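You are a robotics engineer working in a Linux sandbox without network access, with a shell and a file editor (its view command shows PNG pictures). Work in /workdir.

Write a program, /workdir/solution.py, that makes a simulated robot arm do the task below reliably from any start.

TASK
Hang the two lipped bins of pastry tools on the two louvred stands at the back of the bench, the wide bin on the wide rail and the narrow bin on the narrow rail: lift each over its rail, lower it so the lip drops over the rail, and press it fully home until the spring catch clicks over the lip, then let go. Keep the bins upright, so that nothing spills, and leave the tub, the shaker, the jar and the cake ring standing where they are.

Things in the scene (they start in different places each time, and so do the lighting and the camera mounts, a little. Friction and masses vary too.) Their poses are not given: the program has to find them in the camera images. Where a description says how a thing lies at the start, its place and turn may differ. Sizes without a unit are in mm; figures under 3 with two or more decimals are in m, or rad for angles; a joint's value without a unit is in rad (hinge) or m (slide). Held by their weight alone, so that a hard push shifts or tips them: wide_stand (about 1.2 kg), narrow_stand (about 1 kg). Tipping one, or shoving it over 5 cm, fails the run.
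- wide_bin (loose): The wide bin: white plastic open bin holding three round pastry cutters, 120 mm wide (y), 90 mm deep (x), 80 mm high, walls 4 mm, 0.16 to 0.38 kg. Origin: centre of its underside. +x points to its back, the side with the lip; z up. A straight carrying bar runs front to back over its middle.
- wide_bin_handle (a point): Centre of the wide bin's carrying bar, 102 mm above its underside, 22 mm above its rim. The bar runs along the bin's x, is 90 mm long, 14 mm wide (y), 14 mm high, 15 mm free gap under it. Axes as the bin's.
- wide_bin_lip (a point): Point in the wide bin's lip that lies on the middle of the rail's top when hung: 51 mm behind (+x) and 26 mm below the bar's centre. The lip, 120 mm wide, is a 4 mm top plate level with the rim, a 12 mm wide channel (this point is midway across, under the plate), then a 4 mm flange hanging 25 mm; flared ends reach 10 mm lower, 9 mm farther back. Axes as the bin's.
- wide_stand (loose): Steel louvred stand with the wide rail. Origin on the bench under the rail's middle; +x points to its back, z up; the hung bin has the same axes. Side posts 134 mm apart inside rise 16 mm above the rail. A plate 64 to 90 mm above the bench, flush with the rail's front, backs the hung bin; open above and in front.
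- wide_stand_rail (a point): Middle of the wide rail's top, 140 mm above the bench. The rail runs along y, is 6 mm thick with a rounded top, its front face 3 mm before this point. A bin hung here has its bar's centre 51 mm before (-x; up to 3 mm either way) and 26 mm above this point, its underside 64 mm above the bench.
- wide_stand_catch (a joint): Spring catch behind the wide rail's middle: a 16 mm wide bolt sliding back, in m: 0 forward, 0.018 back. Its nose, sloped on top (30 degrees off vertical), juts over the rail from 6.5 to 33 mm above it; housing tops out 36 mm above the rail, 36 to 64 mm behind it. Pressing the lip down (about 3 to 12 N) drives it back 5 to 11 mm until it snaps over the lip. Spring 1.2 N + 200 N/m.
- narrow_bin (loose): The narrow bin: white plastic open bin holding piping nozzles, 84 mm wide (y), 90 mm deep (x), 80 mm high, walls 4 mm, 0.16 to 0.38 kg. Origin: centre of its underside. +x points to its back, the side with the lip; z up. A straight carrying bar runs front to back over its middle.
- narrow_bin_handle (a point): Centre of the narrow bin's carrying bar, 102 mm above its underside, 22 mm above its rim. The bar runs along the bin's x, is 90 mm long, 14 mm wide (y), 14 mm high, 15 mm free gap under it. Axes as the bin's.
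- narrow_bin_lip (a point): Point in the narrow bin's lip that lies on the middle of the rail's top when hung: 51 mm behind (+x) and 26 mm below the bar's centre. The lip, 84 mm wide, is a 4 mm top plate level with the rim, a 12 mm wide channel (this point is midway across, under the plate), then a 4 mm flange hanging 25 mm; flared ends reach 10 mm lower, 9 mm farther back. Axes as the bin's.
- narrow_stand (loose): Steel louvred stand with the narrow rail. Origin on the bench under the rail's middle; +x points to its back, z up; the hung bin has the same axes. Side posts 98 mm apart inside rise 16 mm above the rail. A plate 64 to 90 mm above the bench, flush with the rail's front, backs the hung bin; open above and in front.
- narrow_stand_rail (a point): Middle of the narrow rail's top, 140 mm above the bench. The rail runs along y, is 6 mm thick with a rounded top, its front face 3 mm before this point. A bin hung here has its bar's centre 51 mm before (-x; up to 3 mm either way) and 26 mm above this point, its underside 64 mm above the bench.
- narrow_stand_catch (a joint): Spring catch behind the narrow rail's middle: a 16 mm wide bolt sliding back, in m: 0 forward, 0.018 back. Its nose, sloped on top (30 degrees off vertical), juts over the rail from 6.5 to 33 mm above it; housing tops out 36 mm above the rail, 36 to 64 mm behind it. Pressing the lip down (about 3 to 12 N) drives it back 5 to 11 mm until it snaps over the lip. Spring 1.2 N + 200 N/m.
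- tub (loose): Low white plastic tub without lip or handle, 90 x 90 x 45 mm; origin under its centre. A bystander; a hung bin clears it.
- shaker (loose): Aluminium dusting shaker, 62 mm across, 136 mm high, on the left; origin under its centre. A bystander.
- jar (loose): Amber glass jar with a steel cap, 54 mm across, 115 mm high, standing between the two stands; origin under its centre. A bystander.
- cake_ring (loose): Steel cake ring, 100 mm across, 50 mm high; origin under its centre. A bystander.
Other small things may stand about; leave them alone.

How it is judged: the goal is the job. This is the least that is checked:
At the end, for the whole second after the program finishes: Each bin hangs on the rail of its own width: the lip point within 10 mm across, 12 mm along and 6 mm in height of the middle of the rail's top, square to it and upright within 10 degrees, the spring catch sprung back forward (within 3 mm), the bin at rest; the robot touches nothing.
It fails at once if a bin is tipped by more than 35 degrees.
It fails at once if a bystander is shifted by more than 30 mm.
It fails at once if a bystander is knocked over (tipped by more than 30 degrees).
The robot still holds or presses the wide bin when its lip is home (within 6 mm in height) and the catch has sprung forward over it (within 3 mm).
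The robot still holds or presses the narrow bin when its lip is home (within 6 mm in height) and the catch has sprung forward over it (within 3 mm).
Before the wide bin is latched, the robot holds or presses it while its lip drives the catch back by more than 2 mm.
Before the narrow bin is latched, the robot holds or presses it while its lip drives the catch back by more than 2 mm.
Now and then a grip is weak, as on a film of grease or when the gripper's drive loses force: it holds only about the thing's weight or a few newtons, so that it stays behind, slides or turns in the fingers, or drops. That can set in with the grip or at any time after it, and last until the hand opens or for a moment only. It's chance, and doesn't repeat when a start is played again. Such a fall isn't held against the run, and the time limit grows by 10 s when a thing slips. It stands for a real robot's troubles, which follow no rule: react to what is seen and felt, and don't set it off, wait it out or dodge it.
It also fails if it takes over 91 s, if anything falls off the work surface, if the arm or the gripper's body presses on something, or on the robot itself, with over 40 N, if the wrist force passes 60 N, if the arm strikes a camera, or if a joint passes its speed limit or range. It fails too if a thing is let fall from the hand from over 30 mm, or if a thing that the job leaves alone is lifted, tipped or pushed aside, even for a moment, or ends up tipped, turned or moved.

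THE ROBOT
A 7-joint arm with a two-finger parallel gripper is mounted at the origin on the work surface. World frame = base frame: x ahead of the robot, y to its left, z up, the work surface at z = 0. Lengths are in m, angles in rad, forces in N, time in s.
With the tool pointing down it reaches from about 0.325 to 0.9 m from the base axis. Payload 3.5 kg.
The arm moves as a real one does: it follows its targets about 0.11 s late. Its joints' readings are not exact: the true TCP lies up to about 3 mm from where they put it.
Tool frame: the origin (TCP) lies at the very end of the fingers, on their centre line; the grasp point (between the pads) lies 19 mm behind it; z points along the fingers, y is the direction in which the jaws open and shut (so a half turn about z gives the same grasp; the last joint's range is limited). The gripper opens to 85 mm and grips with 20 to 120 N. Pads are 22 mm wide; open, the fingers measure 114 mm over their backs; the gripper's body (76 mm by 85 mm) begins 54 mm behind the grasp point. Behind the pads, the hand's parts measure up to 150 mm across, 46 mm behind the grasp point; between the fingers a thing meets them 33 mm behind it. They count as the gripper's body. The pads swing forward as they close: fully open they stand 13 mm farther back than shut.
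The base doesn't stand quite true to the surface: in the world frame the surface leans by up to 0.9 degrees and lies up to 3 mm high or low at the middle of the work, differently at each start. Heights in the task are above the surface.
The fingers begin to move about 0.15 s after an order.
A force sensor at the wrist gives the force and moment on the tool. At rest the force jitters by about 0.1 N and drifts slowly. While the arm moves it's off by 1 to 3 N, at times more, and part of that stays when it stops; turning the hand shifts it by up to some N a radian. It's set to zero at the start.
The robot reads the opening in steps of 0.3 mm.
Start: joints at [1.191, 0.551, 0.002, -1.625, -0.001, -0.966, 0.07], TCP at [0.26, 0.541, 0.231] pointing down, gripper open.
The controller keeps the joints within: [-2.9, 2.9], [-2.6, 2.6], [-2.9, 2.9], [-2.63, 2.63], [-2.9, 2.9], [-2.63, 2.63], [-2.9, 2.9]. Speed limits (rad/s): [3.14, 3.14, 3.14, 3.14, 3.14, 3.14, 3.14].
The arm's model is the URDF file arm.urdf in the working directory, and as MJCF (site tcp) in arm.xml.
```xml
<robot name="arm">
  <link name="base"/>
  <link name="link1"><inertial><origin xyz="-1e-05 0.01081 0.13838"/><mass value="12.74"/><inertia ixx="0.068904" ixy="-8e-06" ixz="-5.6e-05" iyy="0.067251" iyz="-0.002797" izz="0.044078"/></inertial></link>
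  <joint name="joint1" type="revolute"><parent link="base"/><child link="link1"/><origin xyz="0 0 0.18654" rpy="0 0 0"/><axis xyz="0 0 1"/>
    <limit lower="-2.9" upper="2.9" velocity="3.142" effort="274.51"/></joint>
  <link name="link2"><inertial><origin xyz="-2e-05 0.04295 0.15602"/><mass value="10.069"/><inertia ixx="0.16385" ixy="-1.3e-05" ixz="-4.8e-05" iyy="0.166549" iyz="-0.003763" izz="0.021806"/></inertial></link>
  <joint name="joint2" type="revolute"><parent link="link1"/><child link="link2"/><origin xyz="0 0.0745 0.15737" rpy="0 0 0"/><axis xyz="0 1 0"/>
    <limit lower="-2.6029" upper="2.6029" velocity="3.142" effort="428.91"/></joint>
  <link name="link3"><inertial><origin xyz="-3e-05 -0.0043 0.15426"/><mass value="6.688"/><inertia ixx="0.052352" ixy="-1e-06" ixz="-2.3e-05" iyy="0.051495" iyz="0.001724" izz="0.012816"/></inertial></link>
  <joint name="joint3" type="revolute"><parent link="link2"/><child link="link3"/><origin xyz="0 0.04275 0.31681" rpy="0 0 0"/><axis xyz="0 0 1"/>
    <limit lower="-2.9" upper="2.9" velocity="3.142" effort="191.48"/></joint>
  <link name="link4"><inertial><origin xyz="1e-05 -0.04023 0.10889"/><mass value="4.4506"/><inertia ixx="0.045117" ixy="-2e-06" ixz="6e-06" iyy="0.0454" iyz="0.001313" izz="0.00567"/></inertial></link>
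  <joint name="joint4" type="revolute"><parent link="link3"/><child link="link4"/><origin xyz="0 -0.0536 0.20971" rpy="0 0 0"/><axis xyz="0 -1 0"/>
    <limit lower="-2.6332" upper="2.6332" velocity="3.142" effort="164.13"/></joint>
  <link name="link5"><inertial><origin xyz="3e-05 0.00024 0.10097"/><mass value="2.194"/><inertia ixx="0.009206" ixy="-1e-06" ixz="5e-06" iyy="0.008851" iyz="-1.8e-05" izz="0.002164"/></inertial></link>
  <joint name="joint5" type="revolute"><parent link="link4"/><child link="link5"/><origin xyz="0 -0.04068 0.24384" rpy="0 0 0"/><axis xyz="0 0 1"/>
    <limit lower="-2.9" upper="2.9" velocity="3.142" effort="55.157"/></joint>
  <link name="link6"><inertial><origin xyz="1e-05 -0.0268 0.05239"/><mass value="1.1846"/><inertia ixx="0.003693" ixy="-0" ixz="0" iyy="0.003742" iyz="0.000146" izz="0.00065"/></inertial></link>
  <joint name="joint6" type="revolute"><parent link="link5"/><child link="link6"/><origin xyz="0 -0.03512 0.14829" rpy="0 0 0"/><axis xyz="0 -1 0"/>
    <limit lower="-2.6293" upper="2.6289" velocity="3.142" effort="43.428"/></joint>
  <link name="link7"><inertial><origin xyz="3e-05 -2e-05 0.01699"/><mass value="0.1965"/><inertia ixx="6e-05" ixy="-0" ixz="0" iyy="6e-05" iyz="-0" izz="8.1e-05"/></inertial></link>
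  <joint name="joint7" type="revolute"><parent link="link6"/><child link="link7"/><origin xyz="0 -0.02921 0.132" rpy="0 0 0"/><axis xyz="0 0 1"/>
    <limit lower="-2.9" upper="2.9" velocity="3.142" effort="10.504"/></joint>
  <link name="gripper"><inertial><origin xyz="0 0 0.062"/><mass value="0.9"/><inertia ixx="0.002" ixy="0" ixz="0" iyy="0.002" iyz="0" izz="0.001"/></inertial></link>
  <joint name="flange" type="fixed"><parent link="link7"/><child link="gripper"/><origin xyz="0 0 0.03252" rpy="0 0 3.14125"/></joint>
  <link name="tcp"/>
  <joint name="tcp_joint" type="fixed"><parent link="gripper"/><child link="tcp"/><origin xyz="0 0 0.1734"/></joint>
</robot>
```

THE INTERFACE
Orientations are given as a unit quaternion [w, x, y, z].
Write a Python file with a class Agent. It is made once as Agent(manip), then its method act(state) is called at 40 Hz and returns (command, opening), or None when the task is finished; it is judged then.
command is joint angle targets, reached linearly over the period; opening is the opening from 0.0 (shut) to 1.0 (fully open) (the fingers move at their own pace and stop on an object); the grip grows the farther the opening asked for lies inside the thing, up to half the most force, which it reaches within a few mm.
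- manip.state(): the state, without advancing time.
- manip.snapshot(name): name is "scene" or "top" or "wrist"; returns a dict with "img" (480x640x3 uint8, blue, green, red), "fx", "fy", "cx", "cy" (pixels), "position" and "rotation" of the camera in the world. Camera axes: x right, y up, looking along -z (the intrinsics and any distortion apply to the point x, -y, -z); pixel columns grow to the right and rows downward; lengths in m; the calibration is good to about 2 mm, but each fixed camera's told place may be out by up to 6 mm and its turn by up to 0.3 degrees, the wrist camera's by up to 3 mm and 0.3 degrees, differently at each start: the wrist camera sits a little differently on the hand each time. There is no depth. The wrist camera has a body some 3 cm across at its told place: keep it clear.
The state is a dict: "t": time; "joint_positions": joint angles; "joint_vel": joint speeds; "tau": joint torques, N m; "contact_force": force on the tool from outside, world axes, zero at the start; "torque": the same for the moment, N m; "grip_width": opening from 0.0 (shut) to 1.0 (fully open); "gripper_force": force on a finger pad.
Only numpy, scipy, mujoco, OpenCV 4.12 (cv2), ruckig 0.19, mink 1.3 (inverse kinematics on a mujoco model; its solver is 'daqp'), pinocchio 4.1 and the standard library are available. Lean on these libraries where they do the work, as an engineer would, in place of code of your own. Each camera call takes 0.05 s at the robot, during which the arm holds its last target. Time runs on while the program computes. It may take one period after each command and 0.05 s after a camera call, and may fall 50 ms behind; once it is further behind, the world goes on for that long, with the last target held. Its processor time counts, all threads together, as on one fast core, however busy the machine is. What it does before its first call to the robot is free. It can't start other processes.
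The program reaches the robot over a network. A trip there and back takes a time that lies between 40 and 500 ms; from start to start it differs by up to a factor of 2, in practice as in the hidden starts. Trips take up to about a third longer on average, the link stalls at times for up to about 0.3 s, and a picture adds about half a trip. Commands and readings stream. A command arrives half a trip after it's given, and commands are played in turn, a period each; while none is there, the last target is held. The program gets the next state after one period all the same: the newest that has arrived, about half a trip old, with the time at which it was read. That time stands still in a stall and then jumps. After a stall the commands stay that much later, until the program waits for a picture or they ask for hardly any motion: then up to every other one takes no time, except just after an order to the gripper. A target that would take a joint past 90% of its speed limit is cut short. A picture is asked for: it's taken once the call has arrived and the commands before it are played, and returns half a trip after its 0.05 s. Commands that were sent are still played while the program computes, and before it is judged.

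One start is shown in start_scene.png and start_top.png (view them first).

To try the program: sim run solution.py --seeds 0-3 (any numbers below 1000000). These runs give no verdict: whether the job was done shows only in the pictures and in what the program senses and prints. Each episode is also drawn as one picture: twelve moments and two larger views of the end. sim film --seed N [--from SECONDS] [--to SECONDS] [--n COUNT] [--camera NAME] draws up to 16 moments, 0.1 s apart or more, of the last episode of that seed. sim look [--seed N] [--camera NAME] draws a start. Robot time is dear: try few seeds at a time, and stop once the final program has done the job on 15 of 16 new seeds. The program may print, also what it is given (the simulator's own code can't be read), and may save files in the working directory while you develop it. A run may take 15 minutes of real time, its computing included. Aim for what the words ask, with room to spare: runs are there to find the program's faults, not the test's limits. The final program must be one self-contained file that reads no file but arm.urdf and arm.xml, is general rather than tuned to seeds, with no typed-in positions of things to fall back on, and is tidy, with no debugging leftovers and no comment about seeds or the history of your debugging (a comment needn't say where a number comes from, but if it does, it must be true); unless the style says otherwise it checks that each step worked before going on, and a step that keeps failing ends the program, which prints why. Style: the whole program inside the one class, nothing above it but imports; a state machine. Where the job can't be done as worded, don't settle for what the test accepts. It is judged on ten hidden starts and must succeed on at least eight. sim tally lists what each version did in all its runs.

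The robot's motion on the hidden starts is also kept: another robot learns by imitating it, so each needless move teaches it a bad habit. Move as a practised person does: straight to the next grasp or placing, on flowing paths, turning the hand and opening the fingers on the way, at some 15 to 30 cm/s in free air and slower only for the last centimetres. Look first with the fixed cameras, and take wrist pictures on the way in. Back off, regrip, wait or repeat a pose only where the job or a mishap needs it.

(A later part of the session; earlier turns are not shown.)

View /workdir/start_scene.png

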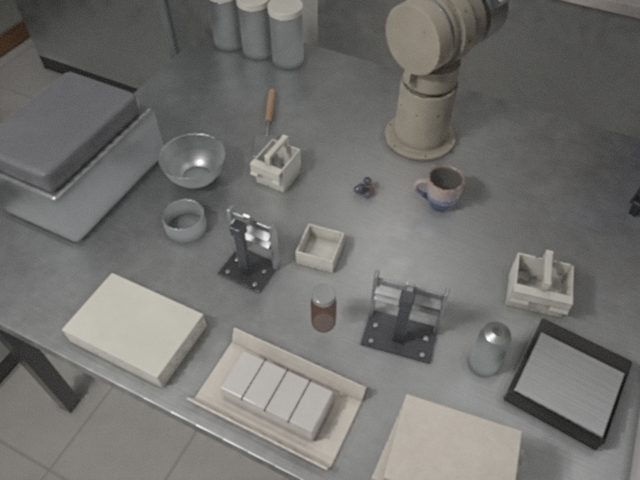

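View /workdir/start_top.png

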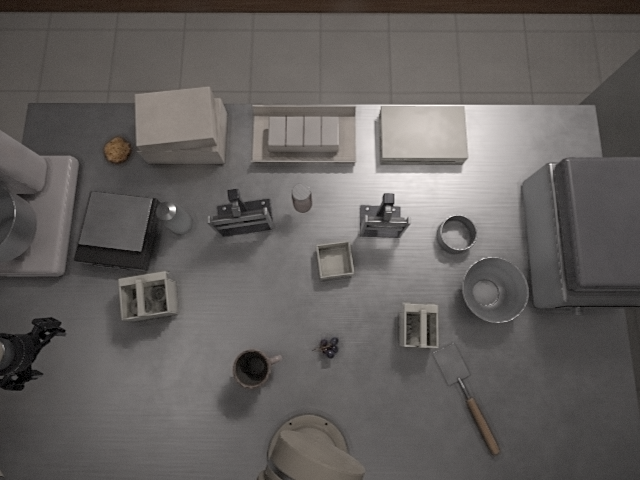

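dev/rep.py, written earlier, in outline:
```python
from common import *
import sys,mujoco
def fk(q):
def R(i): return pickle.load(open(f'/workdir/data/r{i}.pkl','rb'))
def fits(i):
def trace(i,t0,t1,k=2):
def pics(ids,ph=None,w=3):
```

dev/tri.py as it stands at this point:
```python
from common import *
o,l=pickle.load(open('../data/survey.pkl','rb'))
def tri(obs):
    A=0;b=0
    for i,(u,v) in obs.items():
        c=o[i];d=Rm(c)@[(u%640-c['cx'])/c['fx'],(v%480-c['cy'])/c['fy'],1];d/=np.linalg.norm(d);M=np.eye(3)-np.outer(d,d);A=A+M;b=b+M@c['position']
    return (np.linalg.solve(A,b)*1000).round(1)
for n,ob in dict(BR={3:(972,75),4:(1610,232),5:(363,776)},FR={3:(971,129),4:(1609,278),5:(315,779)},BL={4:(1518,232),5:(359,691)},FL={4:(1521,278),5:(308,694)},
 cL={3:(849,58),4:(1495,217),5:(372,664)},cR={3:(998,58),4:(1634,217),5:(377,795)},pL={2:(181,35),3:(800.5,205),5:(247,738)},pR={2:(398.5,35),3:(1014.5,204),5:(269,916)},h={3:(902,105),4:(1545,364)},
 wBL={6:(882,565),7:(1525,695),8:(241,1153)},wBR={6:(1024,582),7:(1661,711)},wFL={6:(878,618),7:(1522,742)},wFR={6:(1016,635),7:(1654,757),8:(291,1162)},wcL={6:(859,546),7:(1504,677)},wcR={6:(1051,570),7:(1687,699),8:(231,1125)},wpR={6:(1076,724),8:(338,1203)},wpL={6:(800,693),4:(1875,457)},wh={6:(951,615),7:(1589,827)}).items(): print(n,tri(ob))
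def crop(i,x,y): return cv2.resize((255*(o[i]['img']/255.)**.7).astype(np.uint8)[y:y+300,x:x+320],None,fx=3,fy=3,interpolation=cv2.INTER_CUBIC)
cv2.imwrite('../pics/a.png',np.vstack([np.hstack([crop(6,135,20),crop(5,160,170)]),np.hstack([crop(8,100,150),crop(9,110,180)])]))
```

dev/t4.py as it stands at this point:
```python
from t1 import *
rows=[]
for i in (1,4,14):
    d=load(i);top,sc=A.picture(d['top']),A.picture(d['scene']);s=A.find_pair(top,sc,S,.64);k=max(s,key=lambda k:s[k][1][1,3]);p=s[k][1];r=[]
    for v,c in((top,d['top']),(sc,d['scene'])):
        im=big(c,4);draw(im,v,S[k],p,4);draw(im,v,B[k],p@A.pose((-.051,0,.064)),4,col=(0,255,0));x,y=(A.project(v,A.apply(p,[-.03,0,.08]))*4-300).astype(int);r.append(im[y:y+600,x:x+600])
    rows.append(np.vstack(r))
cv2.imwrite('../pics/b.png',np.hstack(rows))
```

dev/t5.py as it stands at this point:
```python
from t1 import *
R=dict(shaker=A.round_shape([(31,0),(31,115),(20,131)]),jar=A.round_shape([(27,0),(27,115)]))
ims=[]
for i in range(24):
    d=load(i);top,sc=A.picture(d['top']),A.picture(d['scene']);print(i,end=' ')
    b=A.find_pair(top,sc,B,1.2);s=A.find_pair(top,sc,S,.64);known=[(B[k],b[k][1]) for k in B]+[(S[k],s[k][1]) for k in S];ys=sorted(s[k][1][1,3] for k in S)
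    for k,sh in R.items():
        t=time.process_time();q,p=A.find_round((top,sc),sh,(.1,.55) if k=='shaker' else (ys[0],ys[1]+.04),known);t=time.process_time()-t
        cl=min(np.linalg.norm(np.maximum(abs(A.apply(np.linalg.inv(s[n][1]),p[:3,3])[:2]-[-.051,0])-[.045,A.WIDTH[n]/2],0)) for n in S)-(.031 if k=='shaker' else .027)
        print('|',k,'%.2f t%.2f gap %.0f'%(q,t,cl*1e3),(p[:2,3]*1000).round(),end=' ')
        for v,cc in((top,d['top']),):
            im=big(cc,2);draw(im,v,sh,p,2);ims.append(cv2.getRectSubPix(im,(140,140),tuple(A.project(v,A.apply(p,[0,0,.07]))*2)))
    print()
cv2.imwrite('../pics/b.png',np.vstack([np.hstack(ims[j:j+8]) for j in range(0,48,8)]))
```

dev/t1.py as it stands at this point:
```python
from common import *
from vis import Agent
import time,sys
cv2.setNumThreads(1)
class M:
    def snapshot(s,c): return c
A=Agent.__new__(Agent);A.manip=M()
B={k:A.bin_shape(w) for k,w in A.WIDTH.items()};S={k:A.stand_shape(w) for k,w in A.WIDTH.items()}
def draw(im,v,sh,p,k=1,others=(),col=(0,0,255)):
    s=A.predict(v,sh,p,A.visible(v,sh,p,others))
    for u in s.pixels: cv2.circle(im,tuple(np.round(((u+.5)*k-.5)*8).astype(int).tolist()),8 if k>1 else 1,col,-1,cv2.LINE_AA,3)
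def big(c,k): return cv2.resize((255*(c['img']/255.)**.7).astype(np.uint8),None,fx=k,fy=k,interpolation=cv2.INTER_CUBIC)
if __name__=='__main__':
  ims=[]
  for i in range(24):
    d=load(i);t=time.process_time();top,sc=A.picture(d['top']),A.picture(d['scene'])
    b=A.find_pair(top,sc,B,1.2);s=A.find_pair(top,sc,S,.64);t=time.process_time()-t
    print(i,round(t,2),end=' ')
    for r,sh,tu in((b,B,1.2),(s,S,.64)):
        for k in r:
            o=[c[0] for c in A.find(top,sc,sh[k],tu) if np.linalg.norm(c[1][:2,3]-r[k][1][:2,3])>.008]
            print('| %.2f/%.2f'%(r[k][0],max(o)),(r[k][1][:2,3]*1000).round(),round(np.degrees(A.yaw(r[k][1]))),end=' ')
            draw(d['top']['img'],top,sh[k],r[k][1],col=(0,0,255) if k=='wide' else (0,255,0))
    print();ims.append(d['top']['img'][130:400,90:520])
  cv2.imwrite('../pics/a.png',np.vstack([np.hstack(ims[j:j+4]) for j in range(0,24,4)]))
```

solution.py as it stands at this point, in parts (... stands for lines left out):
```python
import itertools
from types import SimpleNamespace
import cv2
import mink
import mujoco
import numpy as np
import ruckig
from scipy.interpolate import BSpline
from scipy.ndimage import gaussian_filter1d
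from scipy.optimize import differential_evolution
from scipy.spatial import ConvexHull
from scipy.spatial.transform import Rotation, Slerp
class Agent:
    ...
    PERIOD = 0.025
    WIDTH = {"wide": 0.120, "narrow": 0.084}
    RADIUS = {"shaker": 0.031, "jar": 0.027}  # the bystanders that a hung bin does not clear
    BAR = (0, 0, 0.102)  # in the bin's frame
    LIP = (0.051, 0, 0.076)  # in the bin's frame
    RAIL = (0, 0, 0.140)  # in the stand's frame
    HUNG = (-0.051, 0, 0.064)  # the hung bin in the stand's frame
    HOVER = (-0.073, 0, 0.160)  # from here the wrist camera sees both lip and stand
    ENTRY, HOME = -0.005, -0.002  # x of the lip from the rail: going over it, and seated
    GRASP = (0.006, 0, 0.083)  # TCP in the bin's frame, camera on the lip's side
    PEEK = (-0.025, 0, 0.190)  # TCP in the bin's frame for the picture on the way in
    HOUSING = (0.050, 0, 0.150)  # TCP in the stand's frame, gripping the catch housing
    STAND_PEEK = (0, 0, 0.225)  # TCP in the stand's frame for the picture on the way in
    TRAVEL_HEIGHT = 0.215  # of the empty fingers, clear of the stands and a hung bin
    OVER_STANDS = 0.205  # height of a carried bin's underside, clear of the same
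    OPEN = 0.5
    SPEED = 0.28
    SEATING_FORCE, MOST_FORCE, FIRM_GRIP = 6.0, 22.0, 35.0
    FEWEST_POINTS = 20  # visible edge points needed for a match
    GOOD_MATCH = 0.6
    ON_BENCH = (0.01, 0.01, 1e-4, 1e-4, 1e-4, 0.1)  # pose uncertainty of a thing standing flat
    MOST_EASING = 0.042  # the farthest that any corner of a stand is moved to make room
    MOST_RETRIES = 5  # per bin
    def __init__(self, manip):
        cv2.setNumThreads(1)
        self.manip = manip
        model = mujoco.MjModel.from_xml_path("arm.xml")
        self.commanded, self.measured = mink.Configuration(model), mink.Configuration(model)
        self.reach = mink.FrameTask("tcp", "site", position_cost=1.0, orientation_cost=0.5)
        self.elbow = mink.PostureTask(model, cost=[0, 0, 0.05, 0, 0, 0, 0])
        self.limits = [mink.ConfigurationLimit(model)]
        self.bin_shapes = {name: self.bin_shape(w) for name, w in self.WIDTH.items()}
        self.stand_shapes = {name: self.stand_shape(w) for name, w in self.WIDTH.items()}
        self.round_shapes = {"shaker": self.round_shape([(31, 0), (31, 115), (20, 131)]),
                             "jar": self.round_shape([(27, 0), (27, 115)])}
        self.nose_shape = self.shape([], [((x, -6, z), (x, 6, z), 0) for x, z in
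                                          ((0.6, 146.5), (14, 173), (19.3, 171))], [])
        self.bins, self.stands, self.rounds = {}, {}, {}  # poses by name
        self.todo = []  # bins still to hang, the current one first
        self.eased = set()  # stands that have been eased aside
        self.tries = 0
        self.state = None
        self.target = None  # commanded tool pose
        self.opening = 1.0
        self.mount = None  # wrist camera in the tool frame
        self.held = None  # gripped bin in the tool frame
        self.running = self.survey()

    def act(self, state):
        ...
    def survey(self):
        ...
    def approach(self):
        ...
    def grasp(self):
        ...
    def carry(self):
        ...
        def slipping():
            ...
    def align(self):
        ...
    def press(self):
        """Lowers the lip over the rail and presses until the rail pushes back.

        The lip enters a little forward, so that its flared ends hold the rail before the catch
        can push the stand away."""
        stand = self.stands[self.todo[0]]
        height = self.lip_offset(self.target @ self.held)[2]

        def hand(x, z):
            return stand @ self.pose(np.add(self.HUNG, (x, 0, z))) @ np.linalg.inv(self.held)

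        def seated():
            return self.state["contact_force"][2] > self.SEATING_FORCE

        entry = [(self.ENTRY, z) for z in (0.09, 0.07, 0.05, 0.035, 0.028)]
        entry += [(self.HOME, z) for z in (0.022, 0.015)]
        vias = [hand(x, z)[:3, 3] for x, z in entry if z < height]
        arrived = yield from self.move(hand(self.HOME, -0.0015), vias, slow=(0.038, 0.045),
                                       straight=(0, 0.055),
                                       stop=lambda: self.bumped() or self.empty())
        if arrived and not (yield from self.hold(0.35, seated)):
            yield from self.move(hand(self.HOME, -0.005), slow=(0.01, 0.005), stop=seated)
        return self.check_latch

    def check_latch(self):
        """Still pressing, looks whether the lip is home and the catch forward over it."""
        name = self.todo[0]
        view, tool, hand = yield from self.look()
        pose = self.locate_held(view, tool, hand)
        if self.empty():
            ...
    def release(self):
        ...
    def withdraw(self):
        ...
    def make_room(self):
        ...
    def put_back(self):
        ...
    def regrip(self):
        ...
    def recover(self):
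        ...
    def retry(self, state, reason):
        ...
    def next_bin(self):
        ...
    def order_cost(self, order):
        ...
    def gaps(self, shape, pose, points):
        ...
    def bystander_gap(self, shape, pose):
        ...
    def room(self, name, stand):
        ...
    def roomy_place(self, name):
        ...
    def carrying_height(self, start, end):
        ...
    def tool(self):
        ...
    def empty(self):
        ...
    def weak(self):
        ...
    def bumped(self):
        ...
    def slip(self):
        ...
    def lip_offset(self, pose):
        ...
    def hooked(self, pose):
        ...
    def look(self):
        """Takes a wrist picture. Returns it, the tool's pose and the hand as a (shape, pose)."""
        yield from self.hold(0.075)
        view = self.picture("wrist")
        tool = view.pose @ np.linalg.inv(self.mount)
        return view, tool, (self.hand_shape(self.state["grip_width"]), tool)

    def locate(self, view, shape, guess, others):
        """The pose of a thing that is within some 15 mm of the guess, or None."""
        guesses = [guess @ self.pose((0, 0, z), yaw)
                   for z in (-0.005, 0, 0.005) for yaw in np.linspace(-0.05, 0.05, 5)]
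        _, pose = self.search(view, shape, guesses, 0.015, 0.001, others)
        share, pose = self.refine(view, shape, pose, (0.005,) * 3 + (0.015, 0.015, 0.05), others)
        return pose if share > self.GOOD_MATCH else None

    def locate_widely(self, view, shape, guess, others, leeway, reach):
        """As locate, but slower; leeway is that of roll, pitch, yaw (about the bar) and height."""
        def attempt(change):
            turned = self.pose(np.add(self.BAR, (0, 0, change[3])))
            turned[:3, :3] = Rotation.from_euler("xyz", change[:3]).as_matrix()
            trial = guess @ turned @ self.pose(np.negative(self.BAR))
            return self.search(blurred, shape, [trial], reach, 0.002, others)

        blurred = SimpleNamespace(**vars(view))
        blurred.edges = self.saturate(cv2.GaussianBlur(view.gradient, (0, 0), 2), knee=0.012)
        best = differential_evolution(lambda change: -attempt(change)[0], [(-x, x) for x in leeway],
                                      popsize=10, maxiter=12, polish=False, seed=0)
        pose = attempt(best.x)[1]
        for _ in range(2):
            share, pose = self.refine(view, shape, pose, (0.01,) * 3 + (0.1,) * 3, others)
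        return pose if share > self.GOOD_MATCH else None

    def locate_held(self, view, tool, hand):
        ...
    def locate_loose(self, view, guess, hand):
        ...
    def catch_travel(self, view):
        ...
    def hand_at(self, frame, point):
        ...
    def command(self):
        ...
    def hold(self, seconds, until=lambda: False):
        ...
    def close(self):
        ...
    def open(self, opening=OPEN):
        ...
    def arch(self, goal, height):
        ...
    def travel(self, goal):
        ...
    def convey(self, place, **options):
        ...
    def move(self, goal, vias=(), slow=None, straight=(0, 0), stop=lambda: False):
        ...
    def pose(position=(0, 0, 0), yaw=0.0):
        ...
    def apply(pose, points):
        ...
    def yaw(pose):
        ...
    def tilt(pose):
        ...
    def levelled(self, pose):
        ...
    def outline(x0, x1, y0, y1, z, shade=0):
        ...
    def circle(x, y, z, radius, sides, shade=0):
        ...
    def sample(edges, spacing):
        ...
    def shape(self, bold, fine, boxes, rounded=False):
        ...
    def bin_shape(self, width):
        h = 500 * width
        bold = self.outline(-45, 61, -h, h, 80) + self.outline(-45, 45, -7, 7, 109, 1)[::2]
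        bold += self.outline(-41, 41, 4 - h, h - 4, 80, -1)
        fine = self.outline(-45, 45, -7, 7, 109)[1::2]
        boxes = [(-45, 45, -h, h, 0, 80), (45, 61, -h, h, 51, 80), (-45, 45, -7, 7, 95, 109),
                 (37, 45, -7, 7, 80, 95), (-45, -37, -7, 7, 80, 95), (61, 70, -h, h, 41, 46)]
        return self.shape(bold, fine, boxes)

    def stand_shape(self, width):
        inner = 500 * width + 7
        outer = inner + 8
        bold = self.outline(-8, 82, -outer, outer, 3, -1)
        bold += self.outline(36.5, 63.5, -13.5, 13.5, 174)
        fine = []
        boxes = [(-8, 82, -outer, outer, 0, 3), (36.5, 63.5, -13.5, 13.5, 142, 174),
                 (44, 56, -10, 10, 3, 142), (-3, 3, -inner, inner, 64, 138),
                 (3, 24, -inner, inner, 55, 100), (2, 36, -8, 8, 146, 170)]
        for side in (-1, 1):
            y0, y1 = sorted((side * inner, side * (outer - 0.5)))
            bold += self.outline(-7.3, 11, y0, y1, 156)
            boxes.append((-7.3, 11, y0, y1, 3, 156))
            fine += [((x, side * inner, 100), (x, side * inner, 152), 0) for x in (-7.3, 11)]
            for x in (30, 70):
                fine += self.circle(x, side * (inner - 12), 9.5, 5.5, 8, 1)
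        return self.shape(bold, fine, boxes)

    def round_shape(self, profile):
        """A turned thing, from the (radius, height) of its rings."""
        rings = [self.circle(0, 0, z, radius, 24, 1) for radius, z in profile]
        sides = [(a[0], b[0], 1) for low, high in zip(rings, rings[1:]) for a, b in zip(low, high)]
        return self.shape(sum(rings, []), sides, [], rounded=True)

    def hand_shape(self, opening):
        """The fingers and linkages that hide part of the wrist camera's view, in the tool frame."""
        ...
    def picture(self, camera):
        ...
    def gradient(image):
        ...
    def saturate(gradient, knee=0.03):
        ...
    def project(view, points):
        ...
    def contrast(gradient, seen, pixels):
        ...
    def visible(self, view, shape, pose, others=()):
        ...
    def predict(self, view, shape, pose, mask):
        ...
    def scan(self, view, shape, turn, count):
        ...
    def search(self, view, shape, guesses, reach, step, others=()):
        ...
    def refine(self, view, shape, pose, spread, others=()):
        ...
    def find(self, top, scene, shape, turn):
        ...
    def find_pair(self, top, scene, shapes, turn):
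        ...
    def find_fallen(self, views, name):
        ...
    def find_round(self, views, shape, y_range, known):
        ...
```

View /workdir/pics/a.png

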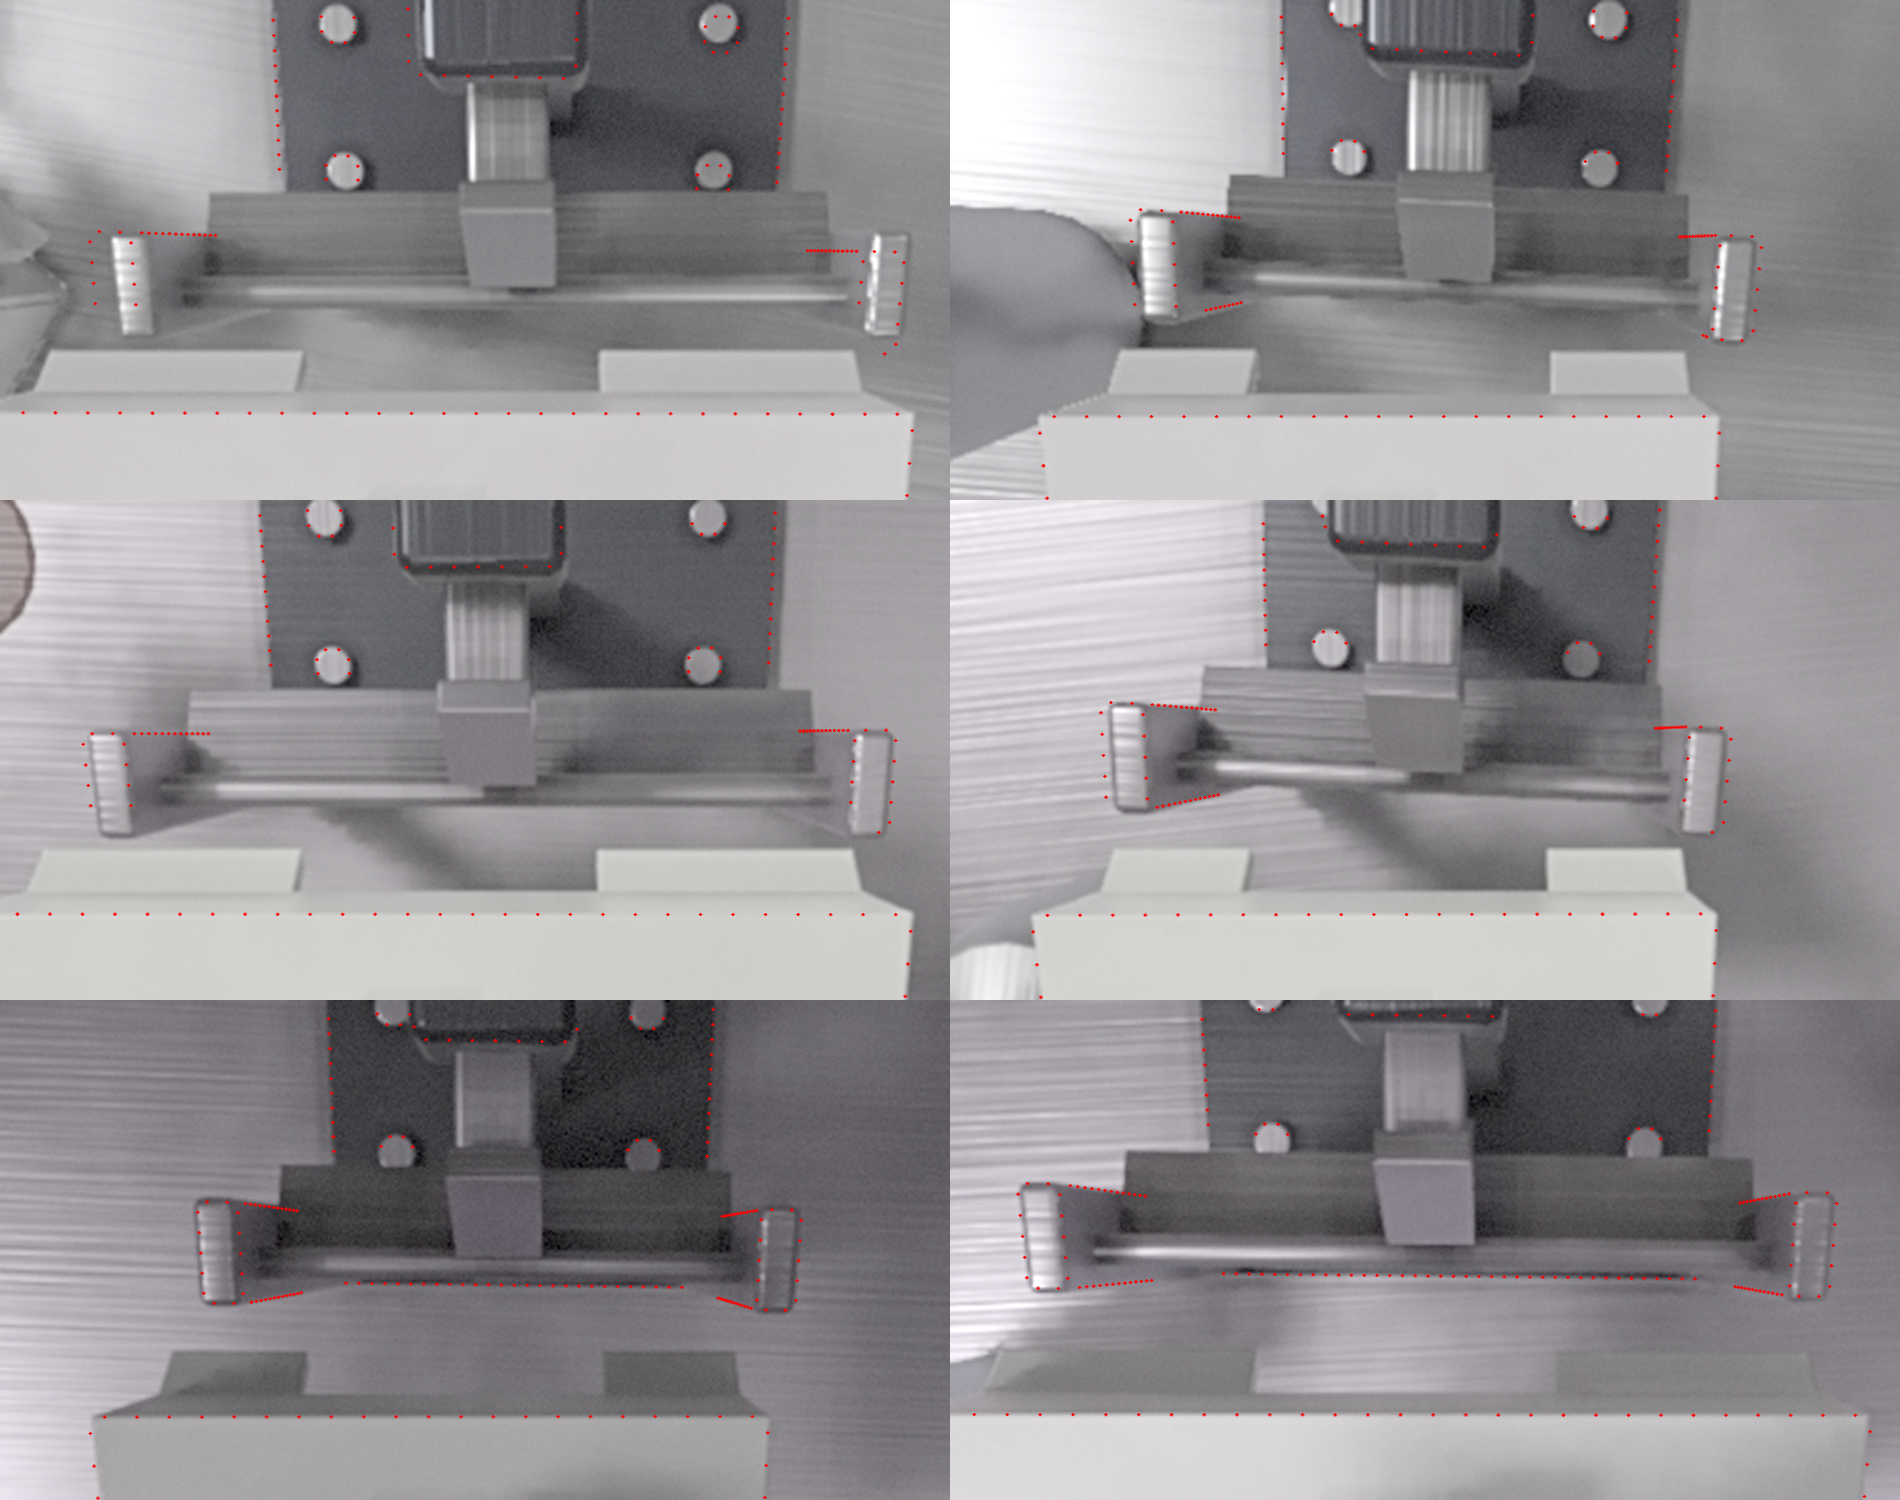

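```bash
cd /workdir/dev; export OMP_NUM_THREADS=1 OPENBLAS_NUM_THREADS=1; mkdir -p ../data/cal; cp ../data/r{2,3,5}.pkl ../data/cal/
cat > off.py <<'E'
import sys,os,time;sys.path.insert(0,'/workdir');os.chdir('/workdir')
from rep import *
from solution import Agent
from types import SimpleNamespace as NS
class M:
    def snapshot(s,c): return c
    def state(s): return None
A=Agent(M());B=A.bin_shapes;S=A.stand_shapes
def draw(im,v,sh,p,k=1,others=(),col=(0,0,255)):
    s=A.predict(v,sh,p,A.visible(v,sh,p,others))
    for u in s.pixels: cv2.circle(im,tuple(np.round(((u+.5)*k-.5)*8).astype(int).tolist()),8 if k>1 else 1,col,-1,cv2.LINE_AA,3)
def big(c,k): return cv2.resize((255*(c['img']/255.)**.7).astype(np.uint8),None,fx=k,fy=k,interpolation=cv2.INTER_CUBIC)
def hangs(L):
    out=[];last={}
    for k,(n,t,ph,c) in enumerate(L['shots']):
        if ph in('align','check_latch'):
            f=[x for x in L['fits'] if x[0]==k];b=[x for x in f if 'bin' in x[1]];s=[x for x in f if 'stand' in x[1]]
            if not s: continue
            v=A.picture(c);nm=b[-1][1].split('_')[0]
            r=NS(name=nm,v=v,c=c,bin=b[-1][3],stand=s[-1][3],ot=[(A.hand_shape(.152),v.pose@np.linalg.inv(L['mount'])),(B[nm],b[-1][3])])
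            if ph=='align': last[nm]=r
            elif nm in last: out.append((last.pop(nm),r))
    return out
E
cat > t6.py <<'E'
from off import *
from scipy.optimize import least_squares
o,l=pickle.load(open('data/survey.pkl','rb'))
P0=dict(b0=-8,b1=82,bw=8,bz=3,p0=-6.7,p1=10.4,pi=.8,po=6.8,h0=37.7,h1=62.3,hw=12,k0=30,k1=70,ky=12,kz=9.5,kr=5.5,lx=21.5,lz=100,lw=0,cw=7,cz=163,nt=.8,n2=19.3)
def shp(w,d):
    d=NS(**d);i=500*w+7;ou=i+8
    e=A.outline(d.b0,d.b1,-i-d.bw,i+d.bw,d.bz,-1)+A.outline(d.h0,d.h1,-d.hw,d.hw,176,1)+[((d.lx,-i,d.lz),(d.lx,i,d.lz),0),((d.nt,-8,146.5),(d.nt,8,146.5),0),((d.n2,-8,171),(d.n2,8,171),0)]+A.outline(21,35,-d.cw,d.cw,d.cz,1)[::2]+A.outline(12,20,-i-d.lw,i+d.lw,d.lz)[::2]
    n=[16]*4+[6]*4+[24,4,4,4,4,2,2]
    bx=[(d.b0,d.b1,-i-d.bw,i+d.bw,0,d.bz),(36,64,-14,14,142,174),(44,56,-10,10,8,142),(-3,3,-i,i,64,138),(3,d.lx,-i,i,55,d.lz),(2,19,-8,8,146,147),(12,19,-8,8,146,170),(19,36,-d.cw,d.cw,148,d.cz)]
    for s in(-1,1):
        y0,y1=sorted((s*(i+d.pi),s*(i+d.po)));e+=A.outline(d.p0,d.p1,y0,y1,156,1);n+=[5,2,5,2];bx.append((-7.5,11,*sorted((s*i,s*ou)),8,155))
        for x in(d.k0,d.k1): e+=A.circle(x,s*(i-d.ky),d.kz,d.kr,8,1);n+=[1]*8
    a=np.repeat([x[0] for x in e],n,0);sp=np.repeat([x[1] for x in e],n,0)-a;u=np.concatenate([(np.arange(k)+.5)/k for k in n])
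    return NS(edges=NS(points=(a+sp*u[:,None])/1e3,tangents=sp/np.linalg.norm(sp,axis=1,keepdims=True),shades=np.repeat([x[2] for x in e],n)),boxes=np.reshape(bx,(-1,3,2))/1e3,rounded=False)
def T(x):
    p=A.pose(np.array(x[:3])/1e3);p[:3,:3]=Ro.from_rotvec(x[3:],degrees=True).as_matrix();return p
H=sum([hangs(pickle.load(open('data/cal/'+f,'rb'))) for f in sorted(os.listdir('data/cal'))],[])
s0={k:shp(w,P0) for k,w in A.WIDTH.items()}
for a,c in H:
    z=(A.apply(np.linalg.inv(c.stand)@c.bin,A.LIP)-A.RAIL)[2];c.stand=c.stand@A.pose((0,0,z))
    for r in(a,c): r.stand=A.search(r.v,s0[r.name],[c.stand@A.pose(yaw=y) for y in np.arange(-.04,.04,.004)],.005,.0003,r.ot)[1]
x0=np.r_[list(P0.values()),621.5,147.75,6.1,.2,0,.7,588.9,-107.5,3.8,.1,.17,-6.17,-1.78,-.35,.85,.05,.53,-.54,np.zeros(9*len(H))];K=len(P0)
V={i:A.picture(o[i]) for i in range(2,10)}
cam=np.eye(4);cam[:3,3]=[.0755,.016,-.1426];cam[:3,:3]=[[0,-.957,-.29],[1,0,0],[0,-.29,.957]];hs=A.hand_shape(.55)
def un(x):
    d=dict(zip(P0,x));s={k:shp(w,d) for k,w in A.WIDTH.items()}
    for j,(a,c) in enumerate(H):
        y=x[K+18+9*j:K+27+9*j]
        yield a.c,a.v,s[a.name],a.stand@T([y[6],y[7],y[2],y[3],y[4],y[8]]),a.ot
        yield c.c,c.v,s[a.name],c.stand@T(y[:6]),c.ot
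    for i,v in V.items():
        j=int(i>5);w=NS(**vars(v));w.pose=v.pose@T(x[K+12:K+18]);yield o[i],w,s[('narrow','wide')[j]],T(x[K+6*j:K+6*j+6]),[(hs,v.pose@np.linalg.inv(cam))]
x=x0.copy()
for win in(4,3,3,2,2,1.5,1.5):
    ob=[]
    for i,v,s,p,ot in un(x):
        m=A.visible(v,s,p,ot);se=A.predict(v,s,p,m);of=np.arange(-win-1,win+1.1,.2)
        st=cv2.blur(A.contrast(v.gradient,se,se.pixels[:,None]+of[:,None]*se.normals[:,None]),(7,1));mi=st[:,1:-1]
        pk=np.clip(mi*((mi>=st[:,:-2])&(mi>st[:,2:])),0,.1)*np.exp(-.5*(of[1:-1]/win)**2)
        ob.append((m,se.pixels+of[1:-1][pk.argmax(1)][:,None]*se.normals,se.normals,np.minimum(pk.max(1)/.03,1)))
    f=lambda x:np.concatenate([((A.project(v,A.apply(p,s.edges.points[m]))-u)*n).sum(1)*w for (i,v,s,p,_),(m,u,n,w) in zip(un(x),ob)]+[(x-x0)*.15,[5*(x[8]+x[9]-100)],np.tile(x[K+20::9],40)])
    r=least_squares(f,x,loss='cauchy',f_scale=win/3,max_nfev=8);x=r.x
print({k:round(float(v),2) for k,v in zip(P0,x)},x[K:K+18].reshape(3,6),x[K+18:].reshape(-1,9),sep='\n')
ims=[];U=list(un(x))
for j,(a,c) in enumerate(H): print(1e3*(A.apply(np.linalg.inv(U[2*j+1][3])@c.bin,A.LIP)-A.RAIL))
for c,v,s,p,ot in U[:8]:
    im=big(c,2);draw(im,v,s,p,2,ot);ims.append(im[:500,40:1000])
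cv2.imwrite('pics/b.png',np.vstack([np.hstack(ims[j:j+2]) for j in (0,2,6)]))
E
python t6.py
```

View /workdir/pics/b.png

```text
{'b0': -7.19, 'b1': 83.33, 'bw': 8.02, 'bz': 4.28, 'p0': -6.18, 'p1': 11.01, 'pi': 0.7, 'po': 6.34, 'h0': 38.07, 'h1': 61.93, 'hw': 12.02, 'k0': 30.8, 'k1': 70.67, 'ky': 12.19, 'kz': 10.68, 'kr': 5.58, 'lx': 21.03, 'lz': 103.56, 'lw': 1.4, 'cw': 6.48, 'cz': 165.06, 'nt': 1.49, 'n2': 20.45}
[[ 620.5  147.7    5.8    0.2    0.1    0.8]
 [ 587.8 -107.3    3.4    0.2    0.3   -6.2]
 [  -1.1    1.1    0.6    0.2    0.4   -0.6]]
[[ 0.0  0.0  0.0  0.1 -0.2  0.0  0.6  0.2 -0.3]
 [-0.8 -0.3 -0.0 -0.1  0.0  0.1 -0.9 -0.8  1.1]
 [ 0.4  0.0  0.1  0.1 -0.3 -0.1  0.1  0.3  0.2]
 [-0.3 -0.1 -0.0 -0.1 -0.1  0.2 -0.6  0.0  0.4]
 [-0.7 -0.9 -0.1 -0.1  0.0  0.4 -0.3 -0.3 -0.0]
 [-0.5 -0.8 -0.2 -0.1  0.0  0.4  0.1 -0.5  0.1]]
[-2.6 -0.3  0.0]
[-2.2 -0.9  0.0]
[-0.6 -0.6 -0.1]
[-1.9 -0.7 -0.0]
[-0.4 -1.6  0.2]
[ 0.2 -0.7  0.2]
```

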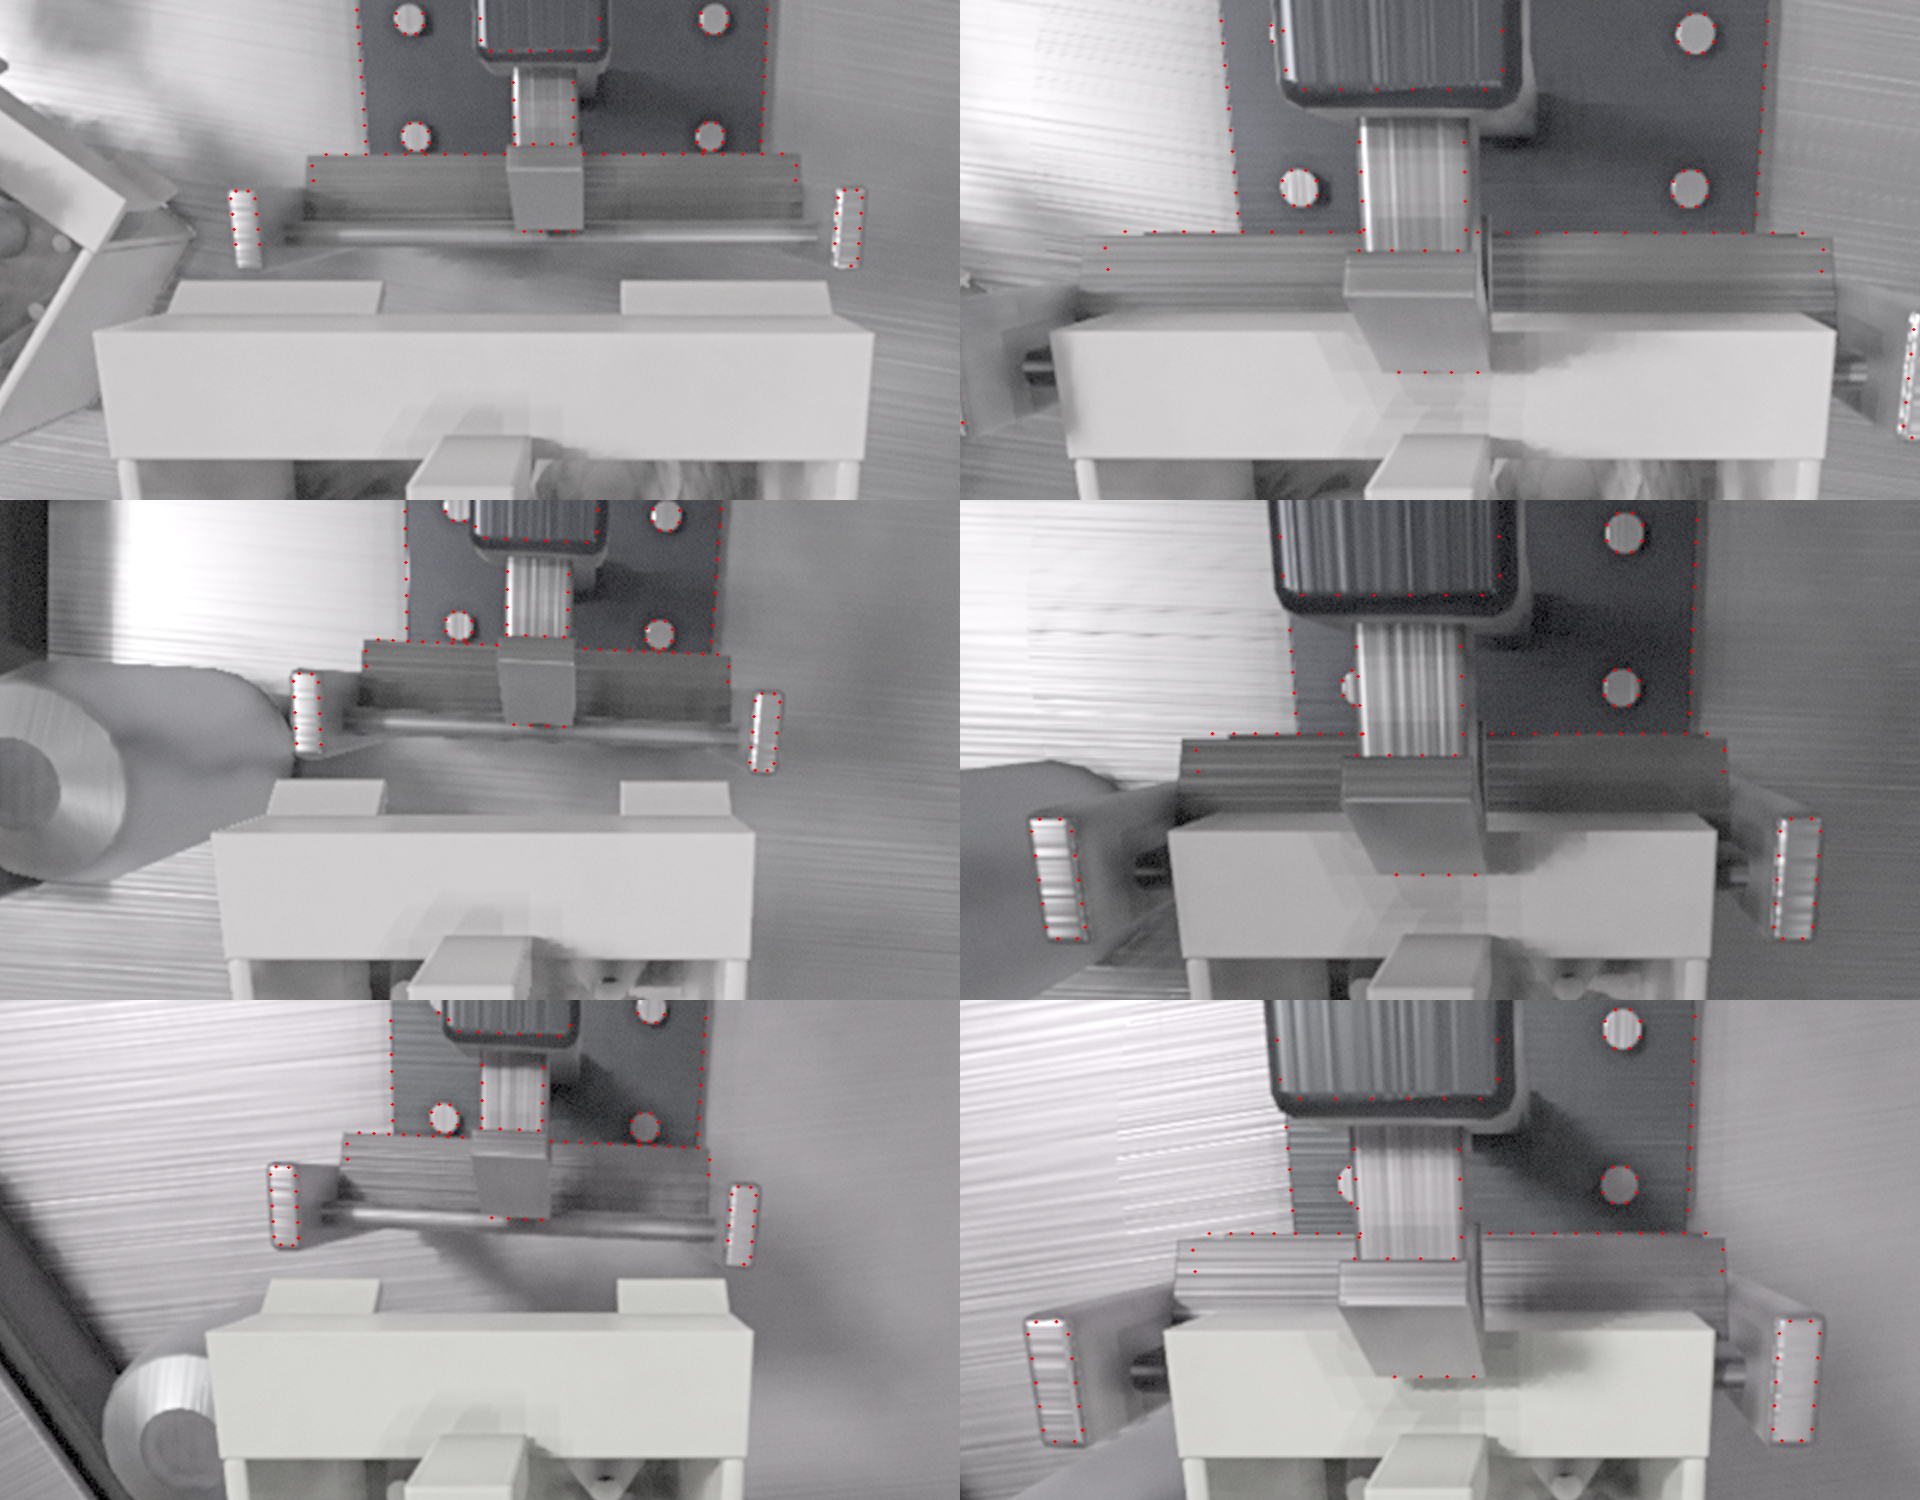

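```bash
cd /workdir/dev; export OMP_NUM_THREADS=1 OPENBLAS_NUM_THREADS=1; sed -i 's/lx=21.5,lz=100/lx=20.3,lz=112/' t6.py; python t6.py | head -1
```

```text
{'b0': -7.11, 'b1': 83.21, 'bw': 8.11, 'bz': 3.93, 'p0': -6.19, 'p1': 11.05, 'pi': 0.73, 'po': 6.37, 'h0': 38.16, 'h1': 61.84, 'hw': 12.02, 'k0': 30.78, 'k1': 70.65, 'ky': 12.18, 'kz': 10.74, 'kr': 5.58, 'lx': 20.61, 'lz': 115.15, 'lw': 0.15, 'cw': 6.5, 'cz': 164.92, 'nt': 1.54, 'n2': 20.4}
```

```bash
cd /workdir/dev; export OMP_NUM_THREADS=1 OPENBLAS_NUM_THREADS=1
cat > ed.py <<'E'
F='/workdir/solution.py'
def rep(a,b):
    s=open(F).read();assert s.count(a)==1,(s.count(a),a);open(F,'w').write(s.replace(a,b))
def between(a,b,t):
    s=open(F).read();i=s.index(a);j=s.index(b,i);open(F,'w').write(s[:i]+t+s[j:])
E
python - <<'E'
from ed import *
between("    def stand_shape","    def round_shape",'''    def stand_shape(self, width):
        """Base, catch housing and its column, rail, louvre, catch, side posts and base screws."""
        inner = 500 * width + 7
        outer = inner + 8
        bold = self.outline(-7.2, 83.2, -outer, outer, 4, -1)
        bold += self.outline(36, 64, -14, 14, 174)
        fine = self.outline(38.1, 61.9, -12, 12, 176, 1)
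        fine += self.outline(12, 20.6, -inner, inner, 115)[:3]
        fine += self.outline(21, 35, -6.5, 6.5, 165, 1)[::2]
        boxes = [(-7.2, 83.2, -outer, outer, 0, 4), (36, 64, -14, 14, 142, 174),
                 (44, 56, -10, 10, 4, 142), (-3, 3, -inner, inner, 64, 138),
                 (3, 20.6, -inner, inner, 55, 115), (12, 36, -6.5, 6.5, 147, 165)]
        for side in (-1, 1):
            y0, y1 = sorted((side * (inner + 0.7), side * (inner + 6.4)))
            bold += self.outline(-6.2, 11, y0, y1, 156, 1)
            boxes.append((-7, 12, *sorted((side * inner, side * outer)), 4, 155))
            for x in (30.7, 70.7):
                fine += self.circle(x, side * (inner - 12.2), 10.7, 5.6, 8, 1)
        return self.shape(bold, fine, boxes)

''')
rep("((0.6, 146.5), (14, 173), (19.3, 171))","((1.5, 146.5), (15, 173), (20.4, 171))")
rep('''        h = 500 * width
''','''        """Body, lip, bar with its two posts, and the lip's flared ends."""
        h = 500 * width
''')
between("    def locate(self","    def locate_widely",'''    def locate(self, view, shape, guess, others):
        """The pose of a thing that is within some 15 mm of the guess, or None."""
        pose = guess
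        for rise, turn, reach, step in ((0.005, 0.05, 0.015, 0.0008), (0.003, 0.02, 0.003, 0.0003)):
            guesses = [pose @ self.pose((0, 0, z), yaw)
                       for z in (-rise, 0, rise) for yaw in np.linspace(-turn, turn, 7)]
            _, pose = self.search(view, shape, guesses, reach, step, others)
        share, pose = self.refine(view, shape, pose, (0.005,) * 3 + (0.015, 0.015, 0.05), others)
        return pose if share > self.GOOD_MATCH else None

''')
E
cat > t7.py <<'E'
from off import *
import glob
rng=np.random.default_rng(0)
for f in sorted(glob.glob(sys.argv[1])):
  for a,c in hangs(pickle.load(open(f,'rb'))):
    zt=A.apply(c.bin,A.LIP)[2];print(f[-8:],a.name[:4],end=' ')
    for r in(a,c):
        E=[];sh=[];t=time.process_time()
        for k in range(8):
            g=A.pose(r.stand[:3,3]*[1,1,0]+np.r_[rng.uniform(-.01,.01,2),0],A.yaw(r.stand)+rng.uniform(-.04,.04))
            p=A.locate(r.v,S[r.name],g,r.ot)
            if p is None: print('NONE',end=' ');continue
            E.append(np.r_[(A.apply(p,A.RAIL)-[0,0,zt])*1e3,eu(p)]);sh.append(A.refine(r.v,S[r.name],p,[1e-5]*6,r.ot)[0])
        E=np.array(E);print('| dz %.1f'%np.median(E[:,2]),'ptp',np.ptp(E,axis=0),'%.2f t%.2f'%(min(sh),(time.process_time()-t)/8),end=' ')
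    print()
E
python t7.py 'data/cal/*'
cat > t8.py <<'E'
from off import *
for i in range(24):
    d=load(i);top,sc=A.picture(d['top']),A.picture(d['scene']);print(i,end=' ')
    for k in S:
        c=sorted(A.find(top,sc,S[k],.56),key=lambda x:-x[0]);p=c[0][1]
        print('| %.2f/%.2f'%(c[0][0],max([x[0] for x in c if np.linalg.norm(x[1][:2,3]-p[:2,3])>.008])),p[:2,3]*1e3,'%.1f'%eu(p)[2],end=' ')
    print()
E
python t8.py
```

```text
l/r2.pkl wide | dz 0.3 ptp [0.0 0.0 0.0 0.0 0.0 0.0] 0.92 t0.11 | dz -0.1 ptp [0.0 0.0 0.0 0.0 0.0 0.0] 0.90 t0.10 
l/r2.pkl narr | dz 0.9 ptp [0.0 0.0 0.0 0.0 0.0 0.0] 0.91 t0.10 | dz -0.3 ptp [0.0 0.0 0.1 0.0 0.0 0.1] 0.80 t0.10 
l/r3.pkl wide | dz 0.4 ptp [0.0 0.0 0.1 0.0 0.0 0.0] 0.95 t0.12 | dz 0.4 ptp [0.5 0.2 0.1 0.0 0.1 0.3] 0.80 t0.12 
l/r3.pkl narr | dz 0.7 ptp [0.0 0.0 0.0 0.0 0.0 0.0] 0.89 t0.11 | dz 0.0 ptp [0.3 0.0 0.0 0.0 0.1 0.1] 0.76 t0.11 
l/r5.pkl narr | dz -0.1 ptp [0.0 0.0 0.0 0.0 0.0 0.0] 0.95 t0.11 | dz -0.9 ptp [0.2 0.4 0.8 0.0 0.0 0.4] 0.76 t0.10 
l/r5.pkl wide | dz -0.7 ptp [0.0 0.0 0.0 0.0 0.0 0.0] 0.95 t0.12 | dz 0.6 ptp [0.1 0.5 0.4 0.3 0.0 0.2] 0.76 t0.11 
0 | 0.73/0.46 [ 588.6 -106.1] -6.1 | 0.68/0.51 [619.7 149.1] 1.2 
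1 | 0.75/0.47 [ 599.4 -296.5] 10.3 | 0.77/0.61 [586.0 336.2] -2.1 
2 | 0.71/0.56 [ 654.7 -145.6] 8.5 | 0.67/0.47 [586.6 226.3] 2.5 
3 | 0.71/0.50 [ 646.3 -203.8] 1.6 | 0.70/0.54 [608.2 228.8] -7.1 
4 | 0.70/0.53 [626.7 294.4] -10.0 | 0.68/0.49 [ 628.0 -236.2] -8.0 
5 | 0.72/0.44 [634.9 161.0] -2.9 | 0.69/0.48 [ 581.0 -122.2] 1.2 
6 | 0.73/0.42 [589.2 153.6] -2.6 | 0.67/0.45 [ 668.3 -176.1] -3.8 
7 | 0.66/0.47 [ 573.8 -138.3] 10.5 | 0.67/0.45 [535.5 134.0] 5.6 
8 | 0.65/0.47 [669.2 259.7] 1.5 | 0.69/0.48 [ 584.3 -318.8] -9.8 
9 | 0.73/0.46 [ 558.1 -249.2] -7.7 | 0.64/0.53 [583.5  92.0] -5.0 
10 | 0.69/0.48 [ 569.9 -135.8] -0.6 | 0.71/0.46 [648.7 139.6] 6.1 
11 | 0.77/0.42 [ 590.3 -262.8] 5.6 | 0.67/0.53 [646.2 248.1] -1.2 
12 | 0.65/0.54 [ 646.4 -158.8] -7.1 | 0.73/0.30 [565.9 329.2] -8.0 
13 | 0.73/0.61 [ 619.5 -179.0] -3.3 | 0.68/0.53 [662.7 141.8] -7.8 
14 | 0.70/0.44 [642.7 240.1] -3.2 | 0.66/0.51 [600.3 -61.0] -2.2 
15 | 0.70/0.48 [ 609.2 -294.1] 4.1 | 0.68/0.51 [561.7 230.7] 2.9 
16 | 0.74/0.49 [ 533.9 -263.6] -4.6 | 0.68/0.48 [581.1  66.5] -4.2 
17 | 0.72/0.45 [630.8 190.0] -2.9 | 0.70/0.49 [ 625.7 -154.7] 2.6 
18 | 0.69/0.43 [ 586.6 -229.9] -9.7 | 0.69/0.46 [555.0 254.5] 2.8 
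19 | 0.70/0.53 [ 645.9 -113.2] -9.9 | 0.70/0.49 [544.9 241.2] 2.2 
20 | 0.75/0.46 [651.6 163.3] -10.1 | 0.68/0.46 [ 546.3 -223.2] -10.5 
21 | 0.68/0.50 [ 534.4 -147.3] 4.5 | 0.65/0.50 [645.9 241.4] 9.3 
22 | 0.68/0.48 [ 629.9 -176.1] 3.0 | 0.65/0.51 [599.7 204.9] 7.6 
23 | 0.76/0.48 [644.2  48.1] 11.0 | 0.69/0.55 [ 592.1 -126.6] 2.0
```

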